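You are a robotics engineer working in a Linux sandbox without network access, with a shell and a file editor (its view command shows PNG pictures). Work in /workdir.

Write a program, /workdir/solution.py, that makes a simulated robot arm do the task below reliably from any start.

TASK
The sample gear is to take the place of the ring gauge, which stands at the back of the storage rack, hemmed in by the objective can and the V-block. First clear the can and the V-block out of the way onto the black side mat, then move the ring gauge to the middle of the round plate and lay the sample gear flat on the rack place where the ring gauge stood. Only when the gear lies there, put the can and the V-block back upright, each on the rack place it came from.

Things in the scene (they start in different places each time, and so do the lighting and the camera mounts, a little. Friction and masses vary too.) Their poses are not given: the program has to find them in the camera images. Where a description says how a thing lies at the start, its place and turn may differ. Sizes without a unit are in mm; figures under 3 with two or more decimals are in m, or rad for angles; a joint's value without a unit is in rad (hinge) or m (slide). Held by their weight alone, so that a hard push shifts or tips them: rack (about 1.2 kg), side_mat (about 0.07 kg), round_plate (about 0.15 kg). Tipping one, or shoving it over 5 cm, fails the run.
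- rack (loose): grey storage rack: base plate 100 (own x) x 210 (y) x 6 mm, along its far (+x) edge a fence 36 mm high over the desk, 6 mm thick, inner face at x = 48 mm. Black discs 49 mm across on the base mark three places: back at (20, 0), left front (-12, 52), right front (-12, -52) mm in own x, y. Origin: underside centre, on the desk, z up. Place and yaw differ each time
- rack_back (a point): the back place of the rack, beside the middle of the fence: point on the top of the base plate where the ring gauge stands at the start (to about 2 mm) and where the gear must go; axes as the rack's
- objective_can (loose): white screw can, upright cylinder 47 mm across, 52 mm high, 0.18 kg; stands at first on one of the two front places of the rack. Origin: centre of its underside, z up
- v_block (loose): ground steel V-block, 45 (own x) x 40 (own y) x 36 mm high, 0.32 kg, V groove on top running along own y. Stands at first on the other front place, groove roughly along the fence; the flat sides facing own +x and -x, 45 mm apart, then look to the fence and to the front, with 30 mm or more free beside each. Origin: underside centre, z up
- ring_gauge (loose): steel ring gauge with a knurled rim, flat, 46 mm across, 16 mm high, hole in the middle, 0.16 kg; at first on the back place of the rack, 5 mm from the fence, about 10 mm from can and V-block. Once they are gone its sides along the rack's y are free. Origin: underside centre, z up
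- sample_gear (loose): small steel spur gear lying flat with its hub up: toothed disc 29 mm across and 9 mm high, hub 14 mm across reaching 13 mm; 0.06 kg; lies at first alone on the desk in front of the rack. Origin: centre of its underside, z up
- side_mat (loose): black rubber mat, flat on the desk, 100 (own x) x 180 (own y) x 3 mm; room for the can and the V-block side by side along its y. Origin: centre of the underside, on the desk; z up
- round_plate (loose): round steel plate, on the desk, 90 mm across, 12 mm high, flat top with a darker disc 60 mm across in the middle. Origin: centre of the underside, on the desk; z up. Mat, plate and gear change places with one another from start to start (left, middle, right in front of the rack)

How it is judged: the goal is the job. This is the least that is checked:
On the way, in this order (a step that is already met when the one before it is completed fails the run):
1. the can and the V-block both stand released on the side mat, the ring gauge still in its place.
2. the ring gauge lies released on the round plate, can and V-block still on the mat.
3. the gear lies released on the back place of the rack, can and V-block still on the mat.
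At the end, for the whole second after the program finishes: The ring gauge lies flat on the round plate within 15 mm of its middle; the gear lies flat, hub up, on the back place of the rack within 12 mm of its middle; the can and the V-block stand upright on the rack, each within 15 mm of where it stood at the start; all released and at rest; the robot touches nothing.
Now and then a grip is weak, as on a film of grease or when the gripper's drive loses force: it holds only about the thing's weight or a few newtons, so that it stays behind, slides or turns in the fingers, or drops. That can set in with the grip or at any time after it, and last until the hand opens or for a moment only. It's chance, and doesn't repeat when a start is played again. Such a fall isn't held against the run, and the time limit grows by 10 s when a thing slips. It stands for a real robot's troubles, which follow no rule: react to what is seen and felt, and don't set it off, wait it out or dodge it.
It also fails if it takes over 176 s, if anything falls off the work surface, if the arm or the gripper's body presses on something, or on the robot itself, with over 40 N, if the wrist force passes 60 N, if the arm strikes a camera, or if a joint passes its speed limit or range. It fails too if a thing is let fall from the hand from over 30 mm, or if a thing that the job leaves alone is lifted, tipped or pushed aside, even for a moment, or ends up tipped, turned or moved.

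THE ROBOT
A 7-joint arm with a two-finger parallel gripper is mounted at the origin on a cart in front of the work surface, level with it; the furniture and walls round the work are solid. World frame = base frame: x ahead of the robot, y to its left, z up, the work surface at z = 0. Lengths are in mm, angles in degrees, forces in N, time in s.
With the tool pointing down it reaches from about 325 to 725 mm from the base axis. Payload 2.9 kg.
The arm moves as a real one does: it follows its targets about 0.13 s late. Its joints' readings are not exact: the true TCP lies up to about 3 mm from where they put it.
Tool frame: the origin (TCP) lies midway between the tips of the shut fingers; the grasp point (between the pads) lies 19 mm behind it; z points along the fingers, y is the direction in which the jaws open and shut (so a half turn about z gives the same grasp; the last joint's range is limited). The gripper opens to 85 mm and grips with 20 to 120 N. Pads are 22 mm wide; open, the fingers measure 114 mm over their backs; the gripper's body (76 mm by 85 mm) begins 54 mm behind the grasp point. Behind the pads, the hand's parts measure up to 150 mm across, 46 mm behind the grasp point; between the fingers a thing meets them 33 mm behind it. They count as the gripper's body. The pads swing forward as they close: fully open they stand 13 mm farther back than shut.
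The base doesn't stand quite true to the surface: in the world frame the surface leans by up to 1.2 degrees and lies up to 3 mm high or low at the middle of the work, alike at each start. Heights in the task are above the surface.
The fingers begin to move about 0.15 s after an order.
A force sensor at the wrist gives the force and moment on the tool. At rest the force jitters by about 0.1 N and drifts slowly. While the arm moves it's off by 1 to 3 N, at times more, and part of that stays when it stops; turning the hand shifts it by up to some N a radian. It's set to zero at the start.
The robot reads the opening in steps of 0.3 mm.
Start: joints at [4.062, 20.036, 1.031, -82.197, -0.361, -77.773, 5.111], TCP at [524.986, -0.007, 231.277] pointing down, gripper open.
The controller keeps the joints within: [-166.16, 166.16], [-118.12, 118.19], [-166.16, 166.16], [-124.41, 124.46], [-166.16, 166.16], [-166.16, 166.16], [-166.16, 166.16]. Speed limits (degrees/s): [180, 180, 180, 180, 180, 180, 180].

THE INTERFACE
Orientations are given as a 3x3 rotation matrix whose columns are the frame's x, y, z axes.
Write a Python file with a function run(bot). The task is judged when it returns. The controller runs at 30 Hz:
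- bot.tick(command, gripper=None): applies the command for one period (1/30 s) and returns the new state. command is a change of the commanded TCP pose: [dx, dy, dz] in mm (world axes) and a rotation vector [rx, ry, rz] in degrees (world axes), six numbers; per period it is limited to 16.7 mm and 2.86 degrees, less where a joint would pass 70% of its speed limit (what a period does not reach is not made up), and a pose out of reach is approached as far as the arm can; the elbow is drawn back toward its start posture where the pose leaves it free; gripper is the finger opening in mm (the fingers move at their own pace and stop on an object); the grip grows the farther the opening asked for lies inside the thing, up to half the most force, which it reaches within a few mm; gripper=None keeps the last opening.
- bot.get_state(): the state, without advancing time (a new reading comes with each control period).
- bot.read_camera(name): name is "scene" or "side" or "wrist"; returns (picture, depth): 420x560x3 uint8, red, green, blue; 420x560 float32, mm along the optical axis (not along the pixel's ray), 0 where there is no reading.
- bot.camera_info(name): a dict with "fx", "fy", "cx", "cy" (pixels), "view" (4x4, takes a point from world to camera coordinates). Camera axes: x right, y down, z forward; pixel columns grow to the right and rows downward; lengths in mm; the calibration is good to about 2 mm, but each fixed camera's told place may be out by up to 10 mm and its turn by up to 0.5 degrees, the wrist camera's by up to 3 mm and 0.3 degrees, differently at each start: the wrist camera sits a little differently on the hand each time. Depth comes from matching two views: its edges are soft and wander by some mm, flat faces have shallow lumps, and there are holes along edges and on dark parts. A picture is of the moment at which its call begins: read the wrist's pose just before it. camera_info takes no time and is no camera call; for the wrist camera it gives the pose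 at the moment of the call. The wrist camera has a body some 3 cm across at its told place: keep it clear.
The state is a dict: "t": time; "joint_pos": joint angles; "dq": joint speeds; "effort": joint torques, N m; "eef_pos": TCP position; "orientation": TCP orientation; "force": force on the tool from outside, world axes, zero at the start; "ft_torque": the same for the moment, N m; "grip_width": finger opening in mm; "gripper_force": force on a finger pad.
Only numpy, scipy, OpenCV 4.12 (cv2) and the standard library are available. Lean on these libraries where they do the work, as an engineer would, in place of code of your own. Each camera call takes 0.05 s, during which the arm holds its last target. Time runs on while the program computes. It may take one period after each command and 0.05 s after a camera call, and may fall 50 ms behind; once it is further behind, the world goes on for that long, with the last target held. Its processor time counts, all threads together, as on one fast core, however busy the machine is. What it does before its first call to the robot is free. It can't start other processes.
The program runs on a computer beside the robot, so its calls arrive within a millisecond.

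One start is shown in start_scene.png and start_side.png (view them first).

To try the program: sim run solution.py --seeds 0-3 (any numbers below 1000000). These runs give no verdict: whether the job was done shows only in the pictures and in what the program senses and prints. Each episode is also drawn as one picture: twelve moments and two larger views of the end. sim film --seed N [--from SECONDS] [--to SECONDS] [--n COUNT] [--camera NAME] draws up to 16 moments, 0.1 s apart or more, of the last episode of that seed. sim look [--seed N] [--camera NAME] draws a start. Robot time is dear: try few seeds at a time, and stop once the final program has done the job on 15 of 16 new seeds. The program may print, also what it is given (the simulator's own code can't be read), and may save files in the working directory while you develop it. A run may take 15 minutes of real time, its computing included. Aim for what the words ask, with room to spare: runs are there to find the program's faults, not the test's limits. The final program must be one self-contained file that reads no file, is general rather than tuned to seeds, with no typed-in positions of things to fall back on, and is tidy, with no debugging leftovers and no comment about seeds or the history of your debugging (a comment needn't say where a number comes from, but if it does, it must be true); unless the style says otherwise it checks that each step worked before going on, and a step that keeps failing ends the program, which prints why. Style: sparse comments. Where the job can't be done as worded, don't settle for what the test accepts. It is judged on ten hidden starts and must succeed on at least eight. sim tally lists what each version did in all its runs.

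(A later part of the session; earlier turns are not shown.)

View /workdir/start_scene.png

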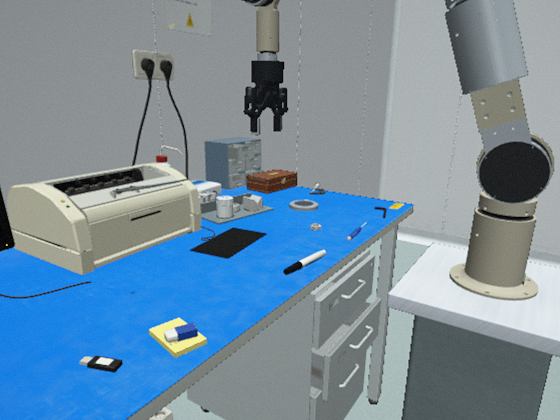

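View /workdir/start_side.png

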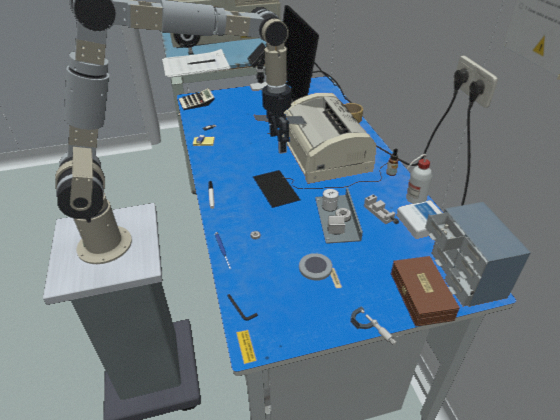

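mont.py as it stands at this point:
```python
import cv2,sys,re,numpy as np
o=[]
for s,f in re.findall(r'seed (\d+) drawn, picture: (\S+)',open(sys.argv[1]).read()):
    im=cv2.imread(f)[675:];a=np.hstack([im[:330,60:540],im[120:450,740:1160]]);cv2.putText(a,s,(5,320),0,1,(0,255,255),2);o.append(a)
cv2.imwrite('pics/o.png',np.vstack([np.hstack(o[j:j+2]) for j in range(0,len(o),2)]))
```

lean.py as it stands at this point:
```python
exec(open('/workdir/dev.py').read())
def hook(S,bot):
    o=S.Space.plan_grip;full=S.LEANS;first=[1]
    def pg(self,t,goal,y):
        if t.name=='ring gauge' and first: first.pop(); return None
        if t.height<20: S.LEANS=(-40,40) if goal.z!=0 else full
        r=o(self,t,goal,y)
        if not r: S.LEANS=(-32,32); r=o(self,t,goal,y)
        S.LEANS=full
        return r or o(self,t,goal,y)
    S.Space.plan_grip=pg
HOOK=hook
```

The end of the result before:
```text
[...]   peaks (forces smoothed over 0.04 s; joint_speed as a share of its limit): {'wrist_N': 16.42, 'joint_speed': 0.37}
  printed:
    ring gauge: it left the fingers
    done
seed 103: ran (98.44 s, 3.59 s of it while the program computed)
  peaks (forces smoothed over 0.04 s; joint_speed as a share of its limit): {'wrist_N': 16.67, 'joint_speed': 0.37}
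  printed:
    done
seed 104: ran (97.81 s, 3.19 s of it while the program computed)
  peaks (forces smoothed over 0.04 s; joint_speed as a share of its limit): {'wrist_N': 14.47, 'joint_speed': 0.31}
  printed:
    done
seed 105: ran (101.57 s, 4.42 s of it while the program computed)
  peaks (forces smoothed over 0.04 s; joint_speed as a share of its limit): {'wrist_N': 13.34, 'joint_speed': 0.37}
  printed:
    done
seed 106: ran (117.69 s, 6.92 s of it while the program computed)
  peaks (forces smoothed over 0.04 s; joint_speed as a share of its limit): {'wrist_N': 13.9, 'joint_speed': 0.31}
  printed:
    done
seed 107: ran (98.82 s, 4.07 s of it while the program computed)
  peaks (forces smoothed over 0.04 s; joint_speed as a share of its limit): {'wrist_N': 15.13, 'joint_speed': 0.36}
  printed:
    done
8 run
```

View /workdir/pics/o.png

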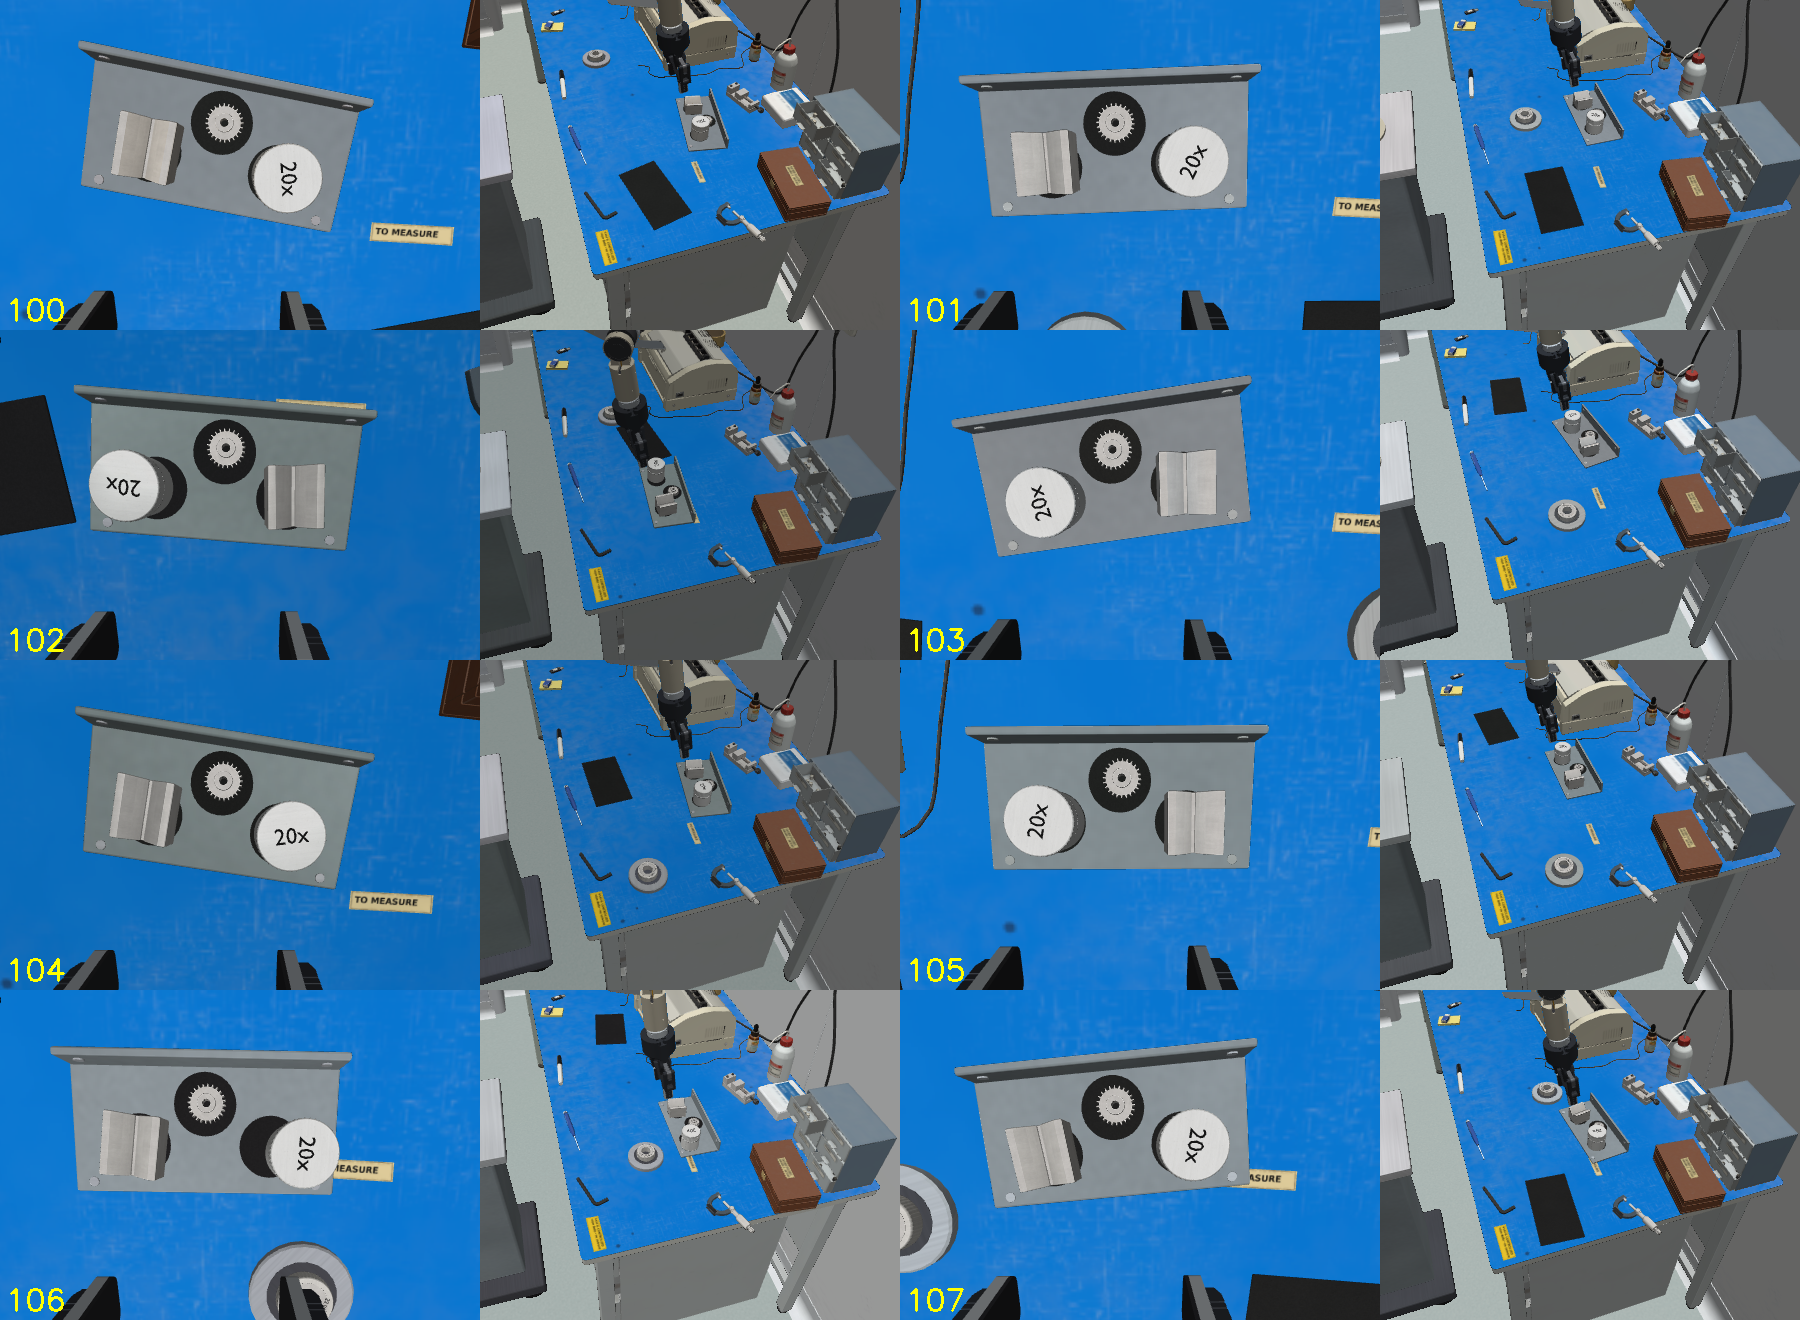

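```bash
cd /workdir; sim film --seed 106 --from 11.5 --to 117.5 --n 2 --camera wrist; sim film --seed 102 --from 11.7 --to 105.5 --n 2 --camera wrist; python3 - <<'E'
import cv2,glob,numpy as np,os
f=sorted(glob.glob('pics/part_*'),key=os.path.getmtime)[-2:]
cv2.imwrite('pics/z.png',np.vstack([cv2.imread(x) for x in f]))
E
sim run solution.py --seeds 108-115 | tee log2.txt | grep -v drawn; python3 mont.py log2.txt
```

View /workdir/pics/z.png

View /workdir/pics/o.png

```text
picture: /workdir/pics/part_1_106.png
picture: /workdir/pics/part_2_102.png
seed 108: ran (126.04 s, 6.03 s of it while the program computed)
  peaks (forces smoothed over 0.04 s; joint_speed as a share of its limit): {'wrist_N': 16.72, 'joint_speed': 0.33}
  printed:
    ring gauge: it left the fingers
    ring gauge: it left the fingers
    done
seed 109: ran (111.1 s, 4.92 s of it while the program computed)
  peaks (forces smoothed over 0.04 s; joint_speed as a share of its limit): {'wrist_N': 19.49, 'joint_speed': 0.41}
  printed:
    ring gauge: it left the fingers
    done
seed 110: ran (94.17 s, 3.33 s of it while the program computed)
  peaks (forces smoothed over 0.04 s; joint_speed as a share of its limit): {'wrist_N': 18.77, 'joint_speed': 0.44}
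  printed:
    done
seed 111: ran (97.84 s, 3.89 s of it while the program computed)
  peaks (forces smoothed over 0.04 s; joint_speed as a share of its limit): {'wrist_N': 13.43, 'joint_speed': 0.4}
  printed:
    done
seed 112: ran (99.94 s, 3.77 s of it while the program computed)
  peaks (forces smoothed over 0.04 s; joint_speed as a share of its limit): {'wrist_N': 13.8, 'joint_speed': 0.35}
  printed:
    done
seed 113: ran (96.41 s, 4.53 s of it while the program computed)
  peaks (forces smoothed over 0.04 s; joint_speed as a share of its limit): {'wrist_N': 12.61, 'joint_speed': 0.34}
  printed:
    done
seed 114: ran (103.17 s, 3.72 s of it while the program computed)
  peaks (forces smoothed over 0.04 s; joint_speed as a share of its limit): {'wrist_N': 17.28, 'joint_speed': 0.32}
  printed:
    done
seed 115: ran (106.18 s, 4.08 s of it while the program computed)
  peaks (forces smoothed over 0.04 s; joint_speed as a share of its limit): {'wrist_N': 18.88, 'joint_speed': 0.4}
  printed:
    done
8 run
```

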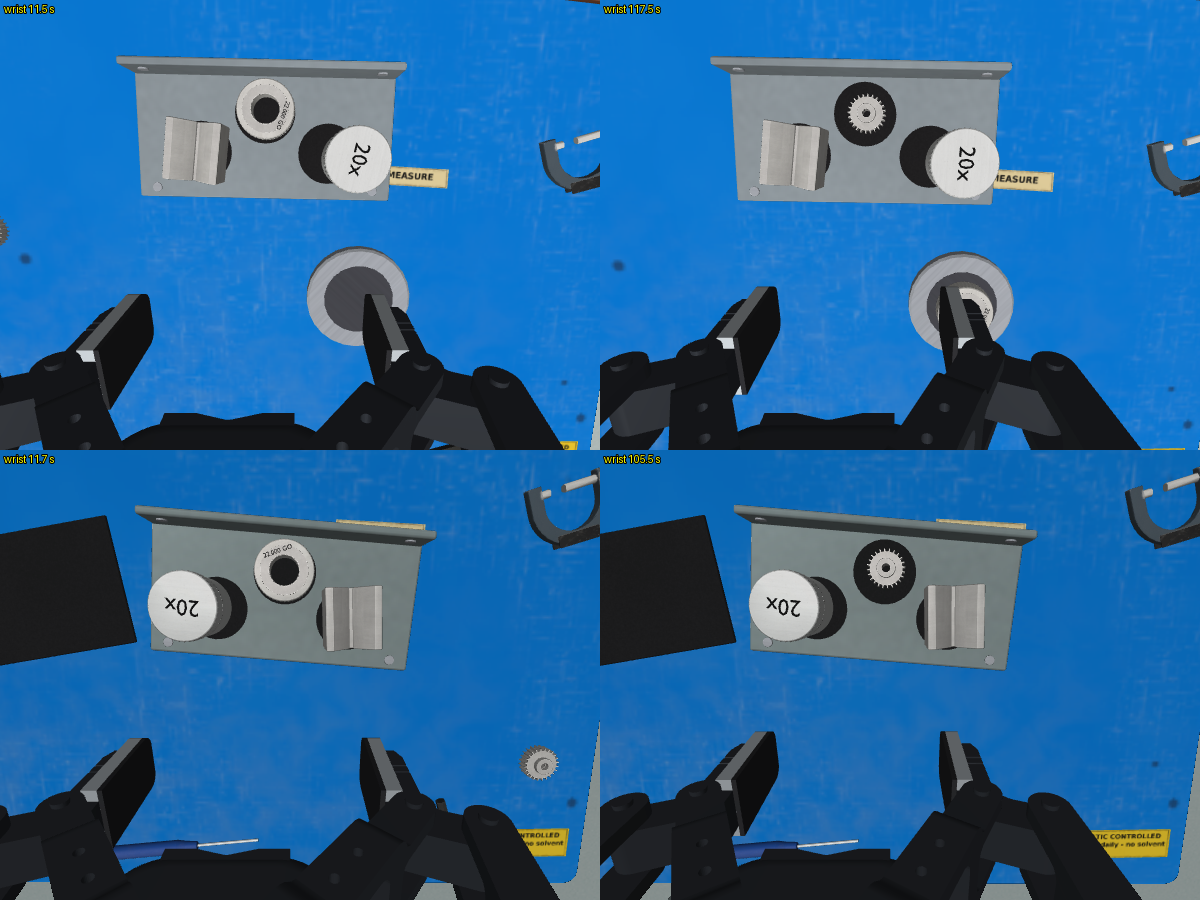

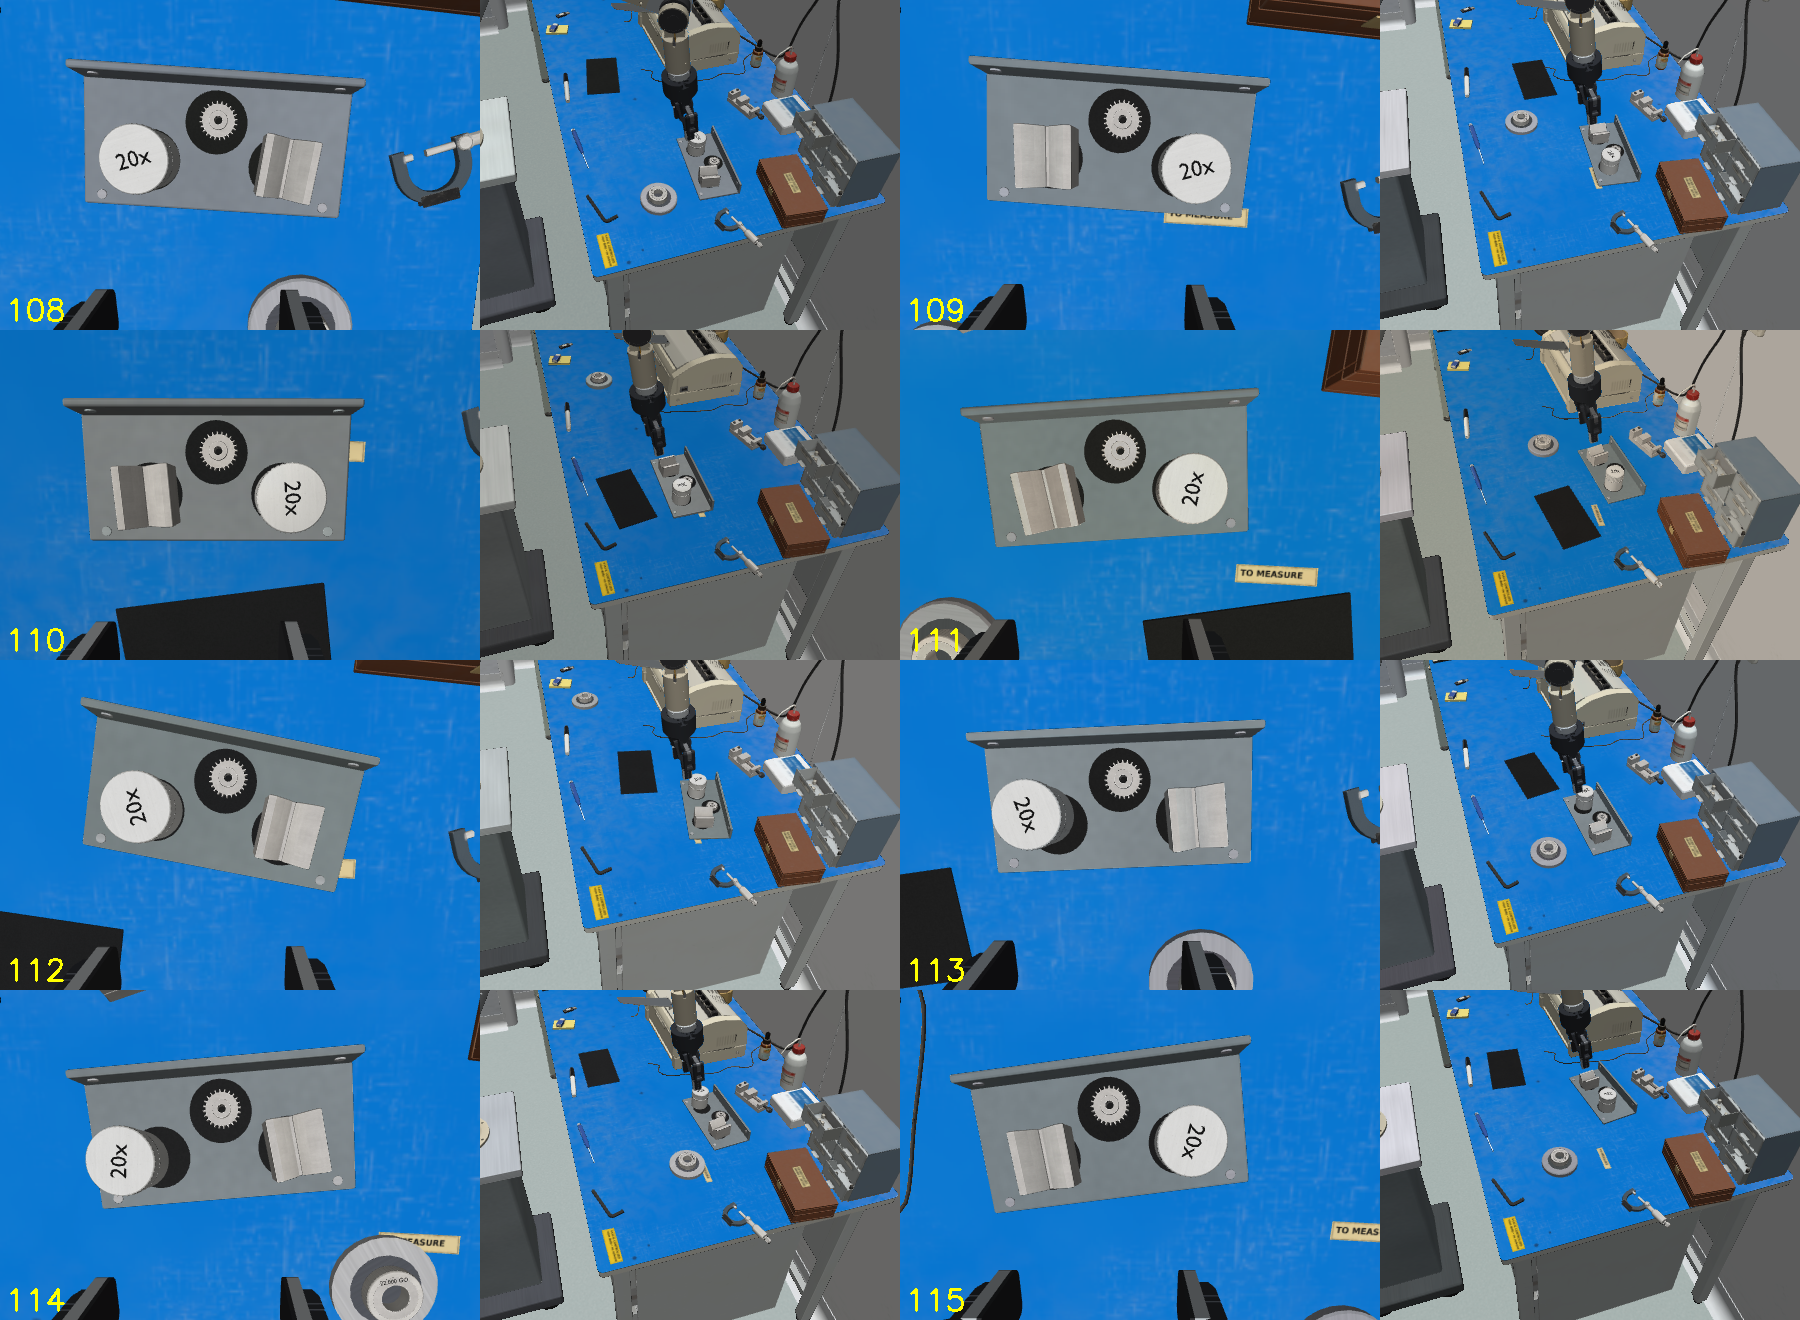

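```bash
cd /workdir; sim film --seed 108 --from 47 --to 72 --n 16 --camera wrist; cp $(ls -t pics/part_* | head -1) pics/z.png; sim run dev.py --seeds 108,109 | grep -e seed -e ring -e tag -e cam -e recheck
```

View /workdir/pics/z.png

```text
picture: /workdir/pics/part_3_108.png
seed 108: ran (107.74 s, 4.51 s of it while the program computed)
    12.0 rack [ 628.7 -262.5] -4 mat [449.9 179. ] -10 plate [ 476.8 -333.9] gear [565.6 -92.8] cam [4.1 1.  0. ] local [-11.  52.] [-11.9 -53.7] [19.7 -1.4] -6
    50.7  pick ring gauge [ 648.7 -264.2    6.7    0.     0. ] [ 0.5 -0.6  1.2] w 42.5
    58.0 == ring gauge err [-1.5 -0.7] 0.0 
    106.4  recheck find_rack [ 629.2 -262.4] -4.1 3
    106.4 == ring gauge err [-1.5 -0.7] 0.0 
    tag 26924422
seed 109: ran (101.62 s, 4.05 s of it while the program computed)
    12.1 rack [ 651.3 -222.1] -4 mat [532.6 121.2] 1 plate [455.4 -65.7] gear [ 430.5 -255.7] cam [ 1.4 -1.7  0. ] local [-11.4 -53.7] [-11.6  53.6] [20.1 -1.7] 3
    48.6  pick ring gauge [ 671.3 -224.2    6.6    0.     0. ] [-1.   1.1 -0.6] w 42.1
    56.5 == ring gauge err [-0.  -0.9] 0.0 
    100.3  recheck find_rack [ 650.9 -223. ] -4.2 3
    100.3 == ring gauge err [-0.  -0.9] 0.0 
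    tag 26904983
seed 108 drawn, picture: /workdir/pics/film_55_108.png
seed 109 drawn, picture: /workdir/pics/film_55_109.png
```

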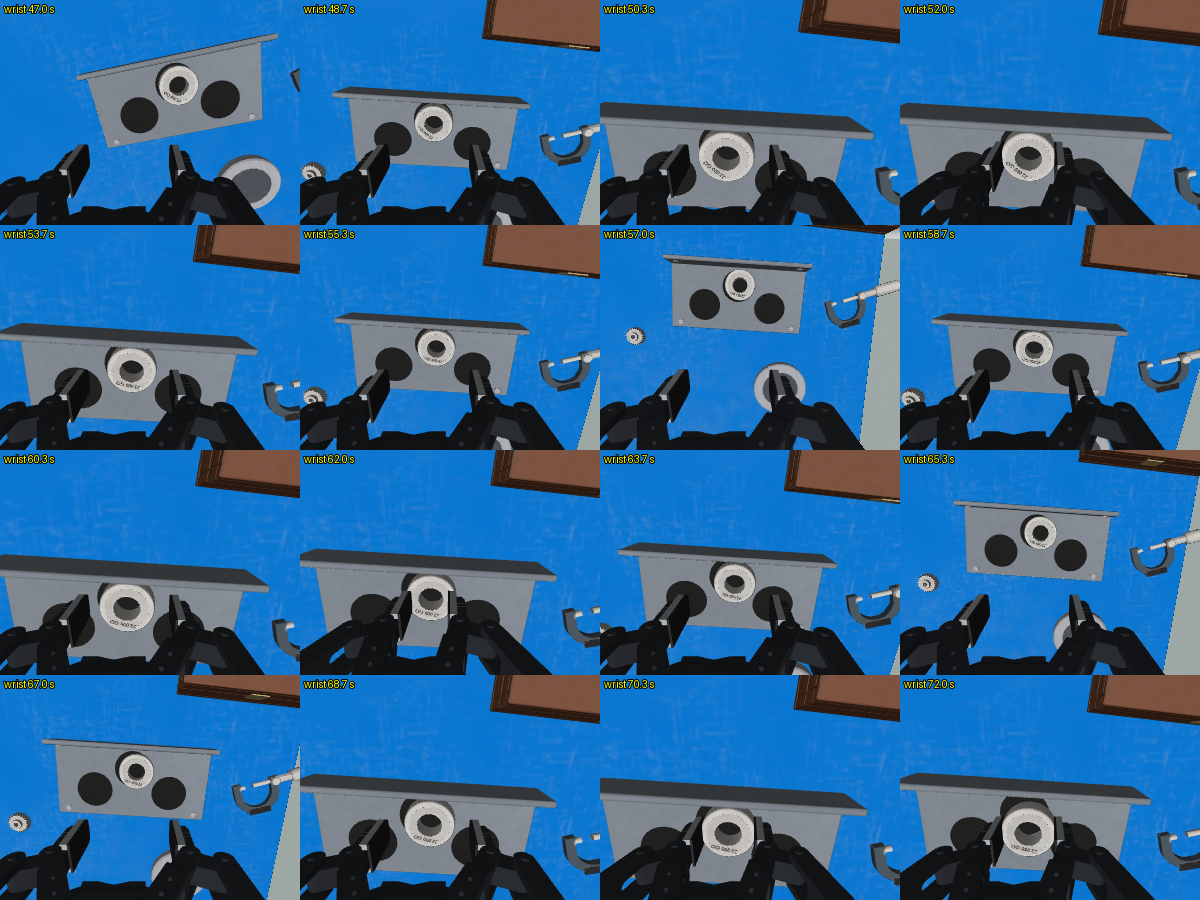

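```bash
cd /workdir; sim film --seed 102 --from 42 --to 49.5 --n 16 --camera wrist; cp $(ls -t pics/part_* | head -1) pics/z.png
cat > ringtest.py <<'E'
exec(open('/workdir/dev.py').read())
def hook(S,bot):
    def run(j):
        j.survey();arm=j.arm
        for t,s in j.mat_slots(): j.move(t,s,9)
        t=j.ring;sp=S.Space(j.heights(t),j.overhead);arm.opening=t.opening
        pick=sp.plan_grip(t,t.spot,0)[0];j.travel(S.backed_off(pick,80),sp)
        for tip in (4,4,4,4,4,4,4,4,2,2,2,7,7,7,10,10,12,12):
            if arm.state['t']>165: break
            v=S.View(arm);j.locate(t,v);p=pick.copy();p[:2]=t.spot.xy;p[2]=6+tip+v.desk_height(t.spot.xy)
            try: j.pick_up(t,p)
            except S.Setback as e: print('X',e)
            z=arm.pose[2];F=arm.forces[-1];tr=[]
            for k in range(30):
                arm.tick(S.at_height(arm.pose,z+min(k*1.2,11)));tr.append((arm.width,arm.state['gripper_force'],arm.forces[-1][2]))
            tr=np.array(tr);print('T tip',tip,'loc',S.to_local(t.spot.xy,j.rack.spot),'F',F,'w',tr[::5,0],'g',tr[::10,1],'fz',tr[:,2].min().round(1))
            if arm.width>38: arm.touch_down(z,z-8)
            j.let_go(t)
    S.Job.run=run
HOOK=hook
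E
sim run ringtest.py --seeds 108 | grep -e "T tip" -e X -e seed
```

View /workdir/pics/z.png

```text
picture: /workdir/pics/part_4_102.png
seed 108: ran (159.48 s, 2.05 s of it while the program computed)
    T tip 4 loc [20. -1.] F [0.2 0.3 2.2] w [42.5 42.5 42.5 42.5 42.5 42.5] g [60.8 60.9 60.9] fz -2.7
    T tip 4 loc [21.1 -2.4] F [0.4 0.1 5. ] w [42.5 42.5 42.5 42.5 42.5 42.5] g [60.8 60.4 60.9] fz -2.2
    T tip 4 loc [22.2 -4.5] F [0.3 0.3 5.3] w [42.5 42.5 42.5 42.5 42.5 42.5] g [60.8 60.4 60.9] fz -2.4
    T tip 4 loc [22.6 -5.7] F [0.5 0.2 5.2] w [42.5 42.5 42.5 42.5 42.5 42.5] g [60.8 60.4 60.9] fz -2.3
    T tip 4 loc [23.2 -6.4] F [ 0.6 -0.2  4.5] w [42.5 42.5 42.5 42.5 42.5 42.5] g [60.9 60.5 60.9] fz -2.6
    T tip 4 loc [23.5 -7. ] F [-0.2  0.5  5.6] w [42.5 42.5 42.5 42.5 42.5 42.5] g [60.7 60.4 60.9] fz -2.4
    T tip 4 loc [26.  -7.5] F [-0.1  0.1  4.6] w [42.5 42.5 42.5 42.5 42.5 42.5] g [60.9 60.5 60.9] fz -2.1
    T tip 4 loc [27.4 -7.7] F [ 0.4 -0.3  4.3] w [42.5 42.5 42.5 42.5 42.5 42.5] g [60.9 60.6 60.9] fz -2.5
    T tip 2 loc [29.2 -8.3] F [0.2 0.4 7.3] w [42.1 42.1 42.1 42.1 42.1 42.1] g [62.2 61.9 61.4] fz -2.4
    T tip 2 loc [31.8 -8.5] F [0.1 0.6 6.6] w [42.1 42.1 42.1 42.1 42.1 42.1] g [61.9 61.5 61.2] fz -2.5
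    T tip 2 loc [33. -9.] F [-0.   0.4  7. ] w [42.1 42.1 42.1 42.1 42.1 42.1] g [62.1 61.6 61.3] fz -2.6
    T tip 7 loc [34.4 -9.3] F [0.2 0.5 7.2] w [41.8 43.5 43.5 42.8 41.8 32. ] g [61.1  8.5  8.8] fz -1.0
    T tip 7 loc [ 34.  -15.5] F [0.3 0.8 7.7] w [41.4 41.4 41.4 41.4 41.4 41.4] g [60.9 60.6 60.4] fz -2.5
    T tip 7 loc [ 34.4 -15.5] F [0.4 0.3 7.5] w [41.4 41.4 41.4 41.4 41.4 41.4] g [61.  60.7 60.4] fz -2.6
    T tip 10 loc [ 34.6 -15.3] F [-0.6  0.9  7.2] w [40.7 40.7 40.7 40.7 40.7 40.7] g [60.7 60.4 60.4] fz -2.4
    T tip 10 loc [ 36.8 -15.4] F [0.2 0.4 7. ] w [40.7 40.7 40.7 40.7 40.7 40.7] g [60.6 60.4 60.4] fz -2.4
    T tip 12 loc [ 37.8 -15.8] F [-0.1  0.1  7.2] w [40.4 40.4 40.4 40.4 40.4 40.4] g [60.2 59.9 60.3] fz -2.2
    T tip 12 loc [ 39.7 -16.3] F [-0.3  0.5  7.4] w [40.4 40.4 40.4 40.4 40.4 40.4] g [60.3 60.  60.3] fz -2.2
seed 108 drawn, picture: /workdir/pics/film_56_108.png
```

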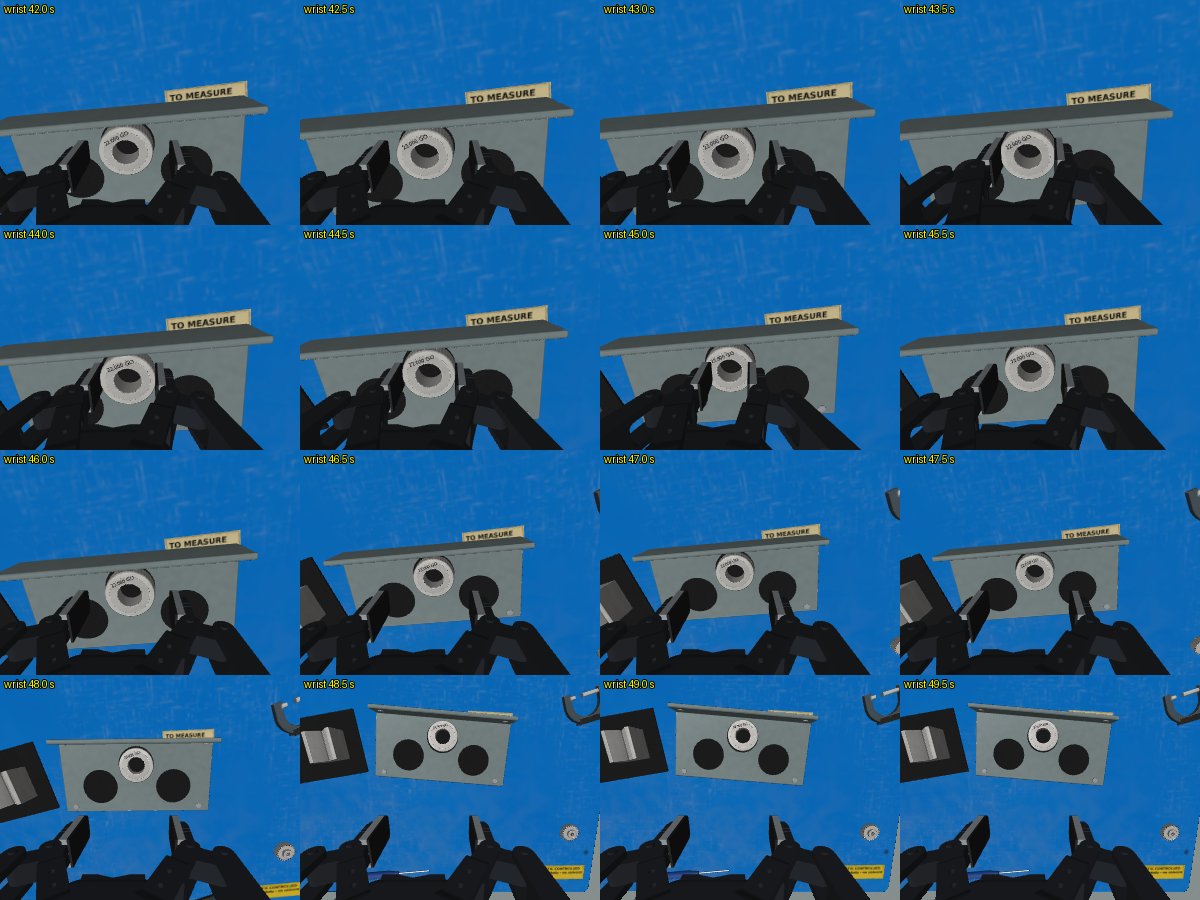

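```bash
cd /workdir; sim tally solution.py; mkdir -p dev && mv $(ls *.py | grep -v '^solution.py$') log?.txt data dev/; rm -rf __pycache__; ls; grep -n -i -e seed -e 'open(' solution.py
```

```text
versions 1-2: 4 runs
version 3, probe2.py: 1 runs, on seeds 3; peak wrist force 2 N, highest fall 0 mm, largest shift of a thing to be left alone 0 mm
version 4, probe3.py: 1 runs, on seeds 3; peak wrist force 18 N, highest fall 0 mm, largest shift of a thing to be left alone 0 mm
version 5, probe4.py: 1 runs, on seeds 3; peak wrist force 12 N, highest fall 0 mm, largest shift of a thing to be left alone 0 mm
version 6, dev.py: 5 runs, on seeds 1,3,6,9; peak wrist force 16 N, highest fall 0 mm, largest shift of a thing to be left alone 215 mm
version 7, dev.py: 14 runs, on seeds 6,8,10-11,14,16,30-34; peak wrist force 25 N, highest fall 0 mm, largest shift of a thing to be left alone 287 mm
version 8, inj.py: 4 runs, on seeds 40-43; peak wrist force 25 N, highest fall 14 mm, largest shift of a thing to be left alone 3 mm
version 9, inj.py: 3 runs, on seeds 42,44-45; peak wrist force 19 N, highest fall 11 mm, largest shift of a thing to be left alone 6 mm
version 10, lean.py: 2 runs, on seeds 6,10; peak wrist force 18 N, highest fall 8 mm, largest shift of a thing to be left alone 214 mm
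version 11, lean.py: 2 runs, on seeds 8,10; peak wrist force 15 N, highest fall 0 mm, largest shift of a thing to be left alone 3 mm
version 12, solution.py as it stands: 16 runs, on seeds 100-115; peak wrist force 20 N, highest fall 0 mm, largest shift of a thing to be left alone 4 mm
version 13, dev.py: 2 runs, on seeds 108-109; peak wrist force 17 N, highest fall 0 mm, largest shift of a thing to be left alone 3 mm
version 14, ringtest.py: 1 runs, on seeds 108; peak wrist force 12 N, highest fall 0 mm, largest shift of a thing to be left alone 481 mm
dev
pics
solution.py
start_scene.png
start_side.png
```

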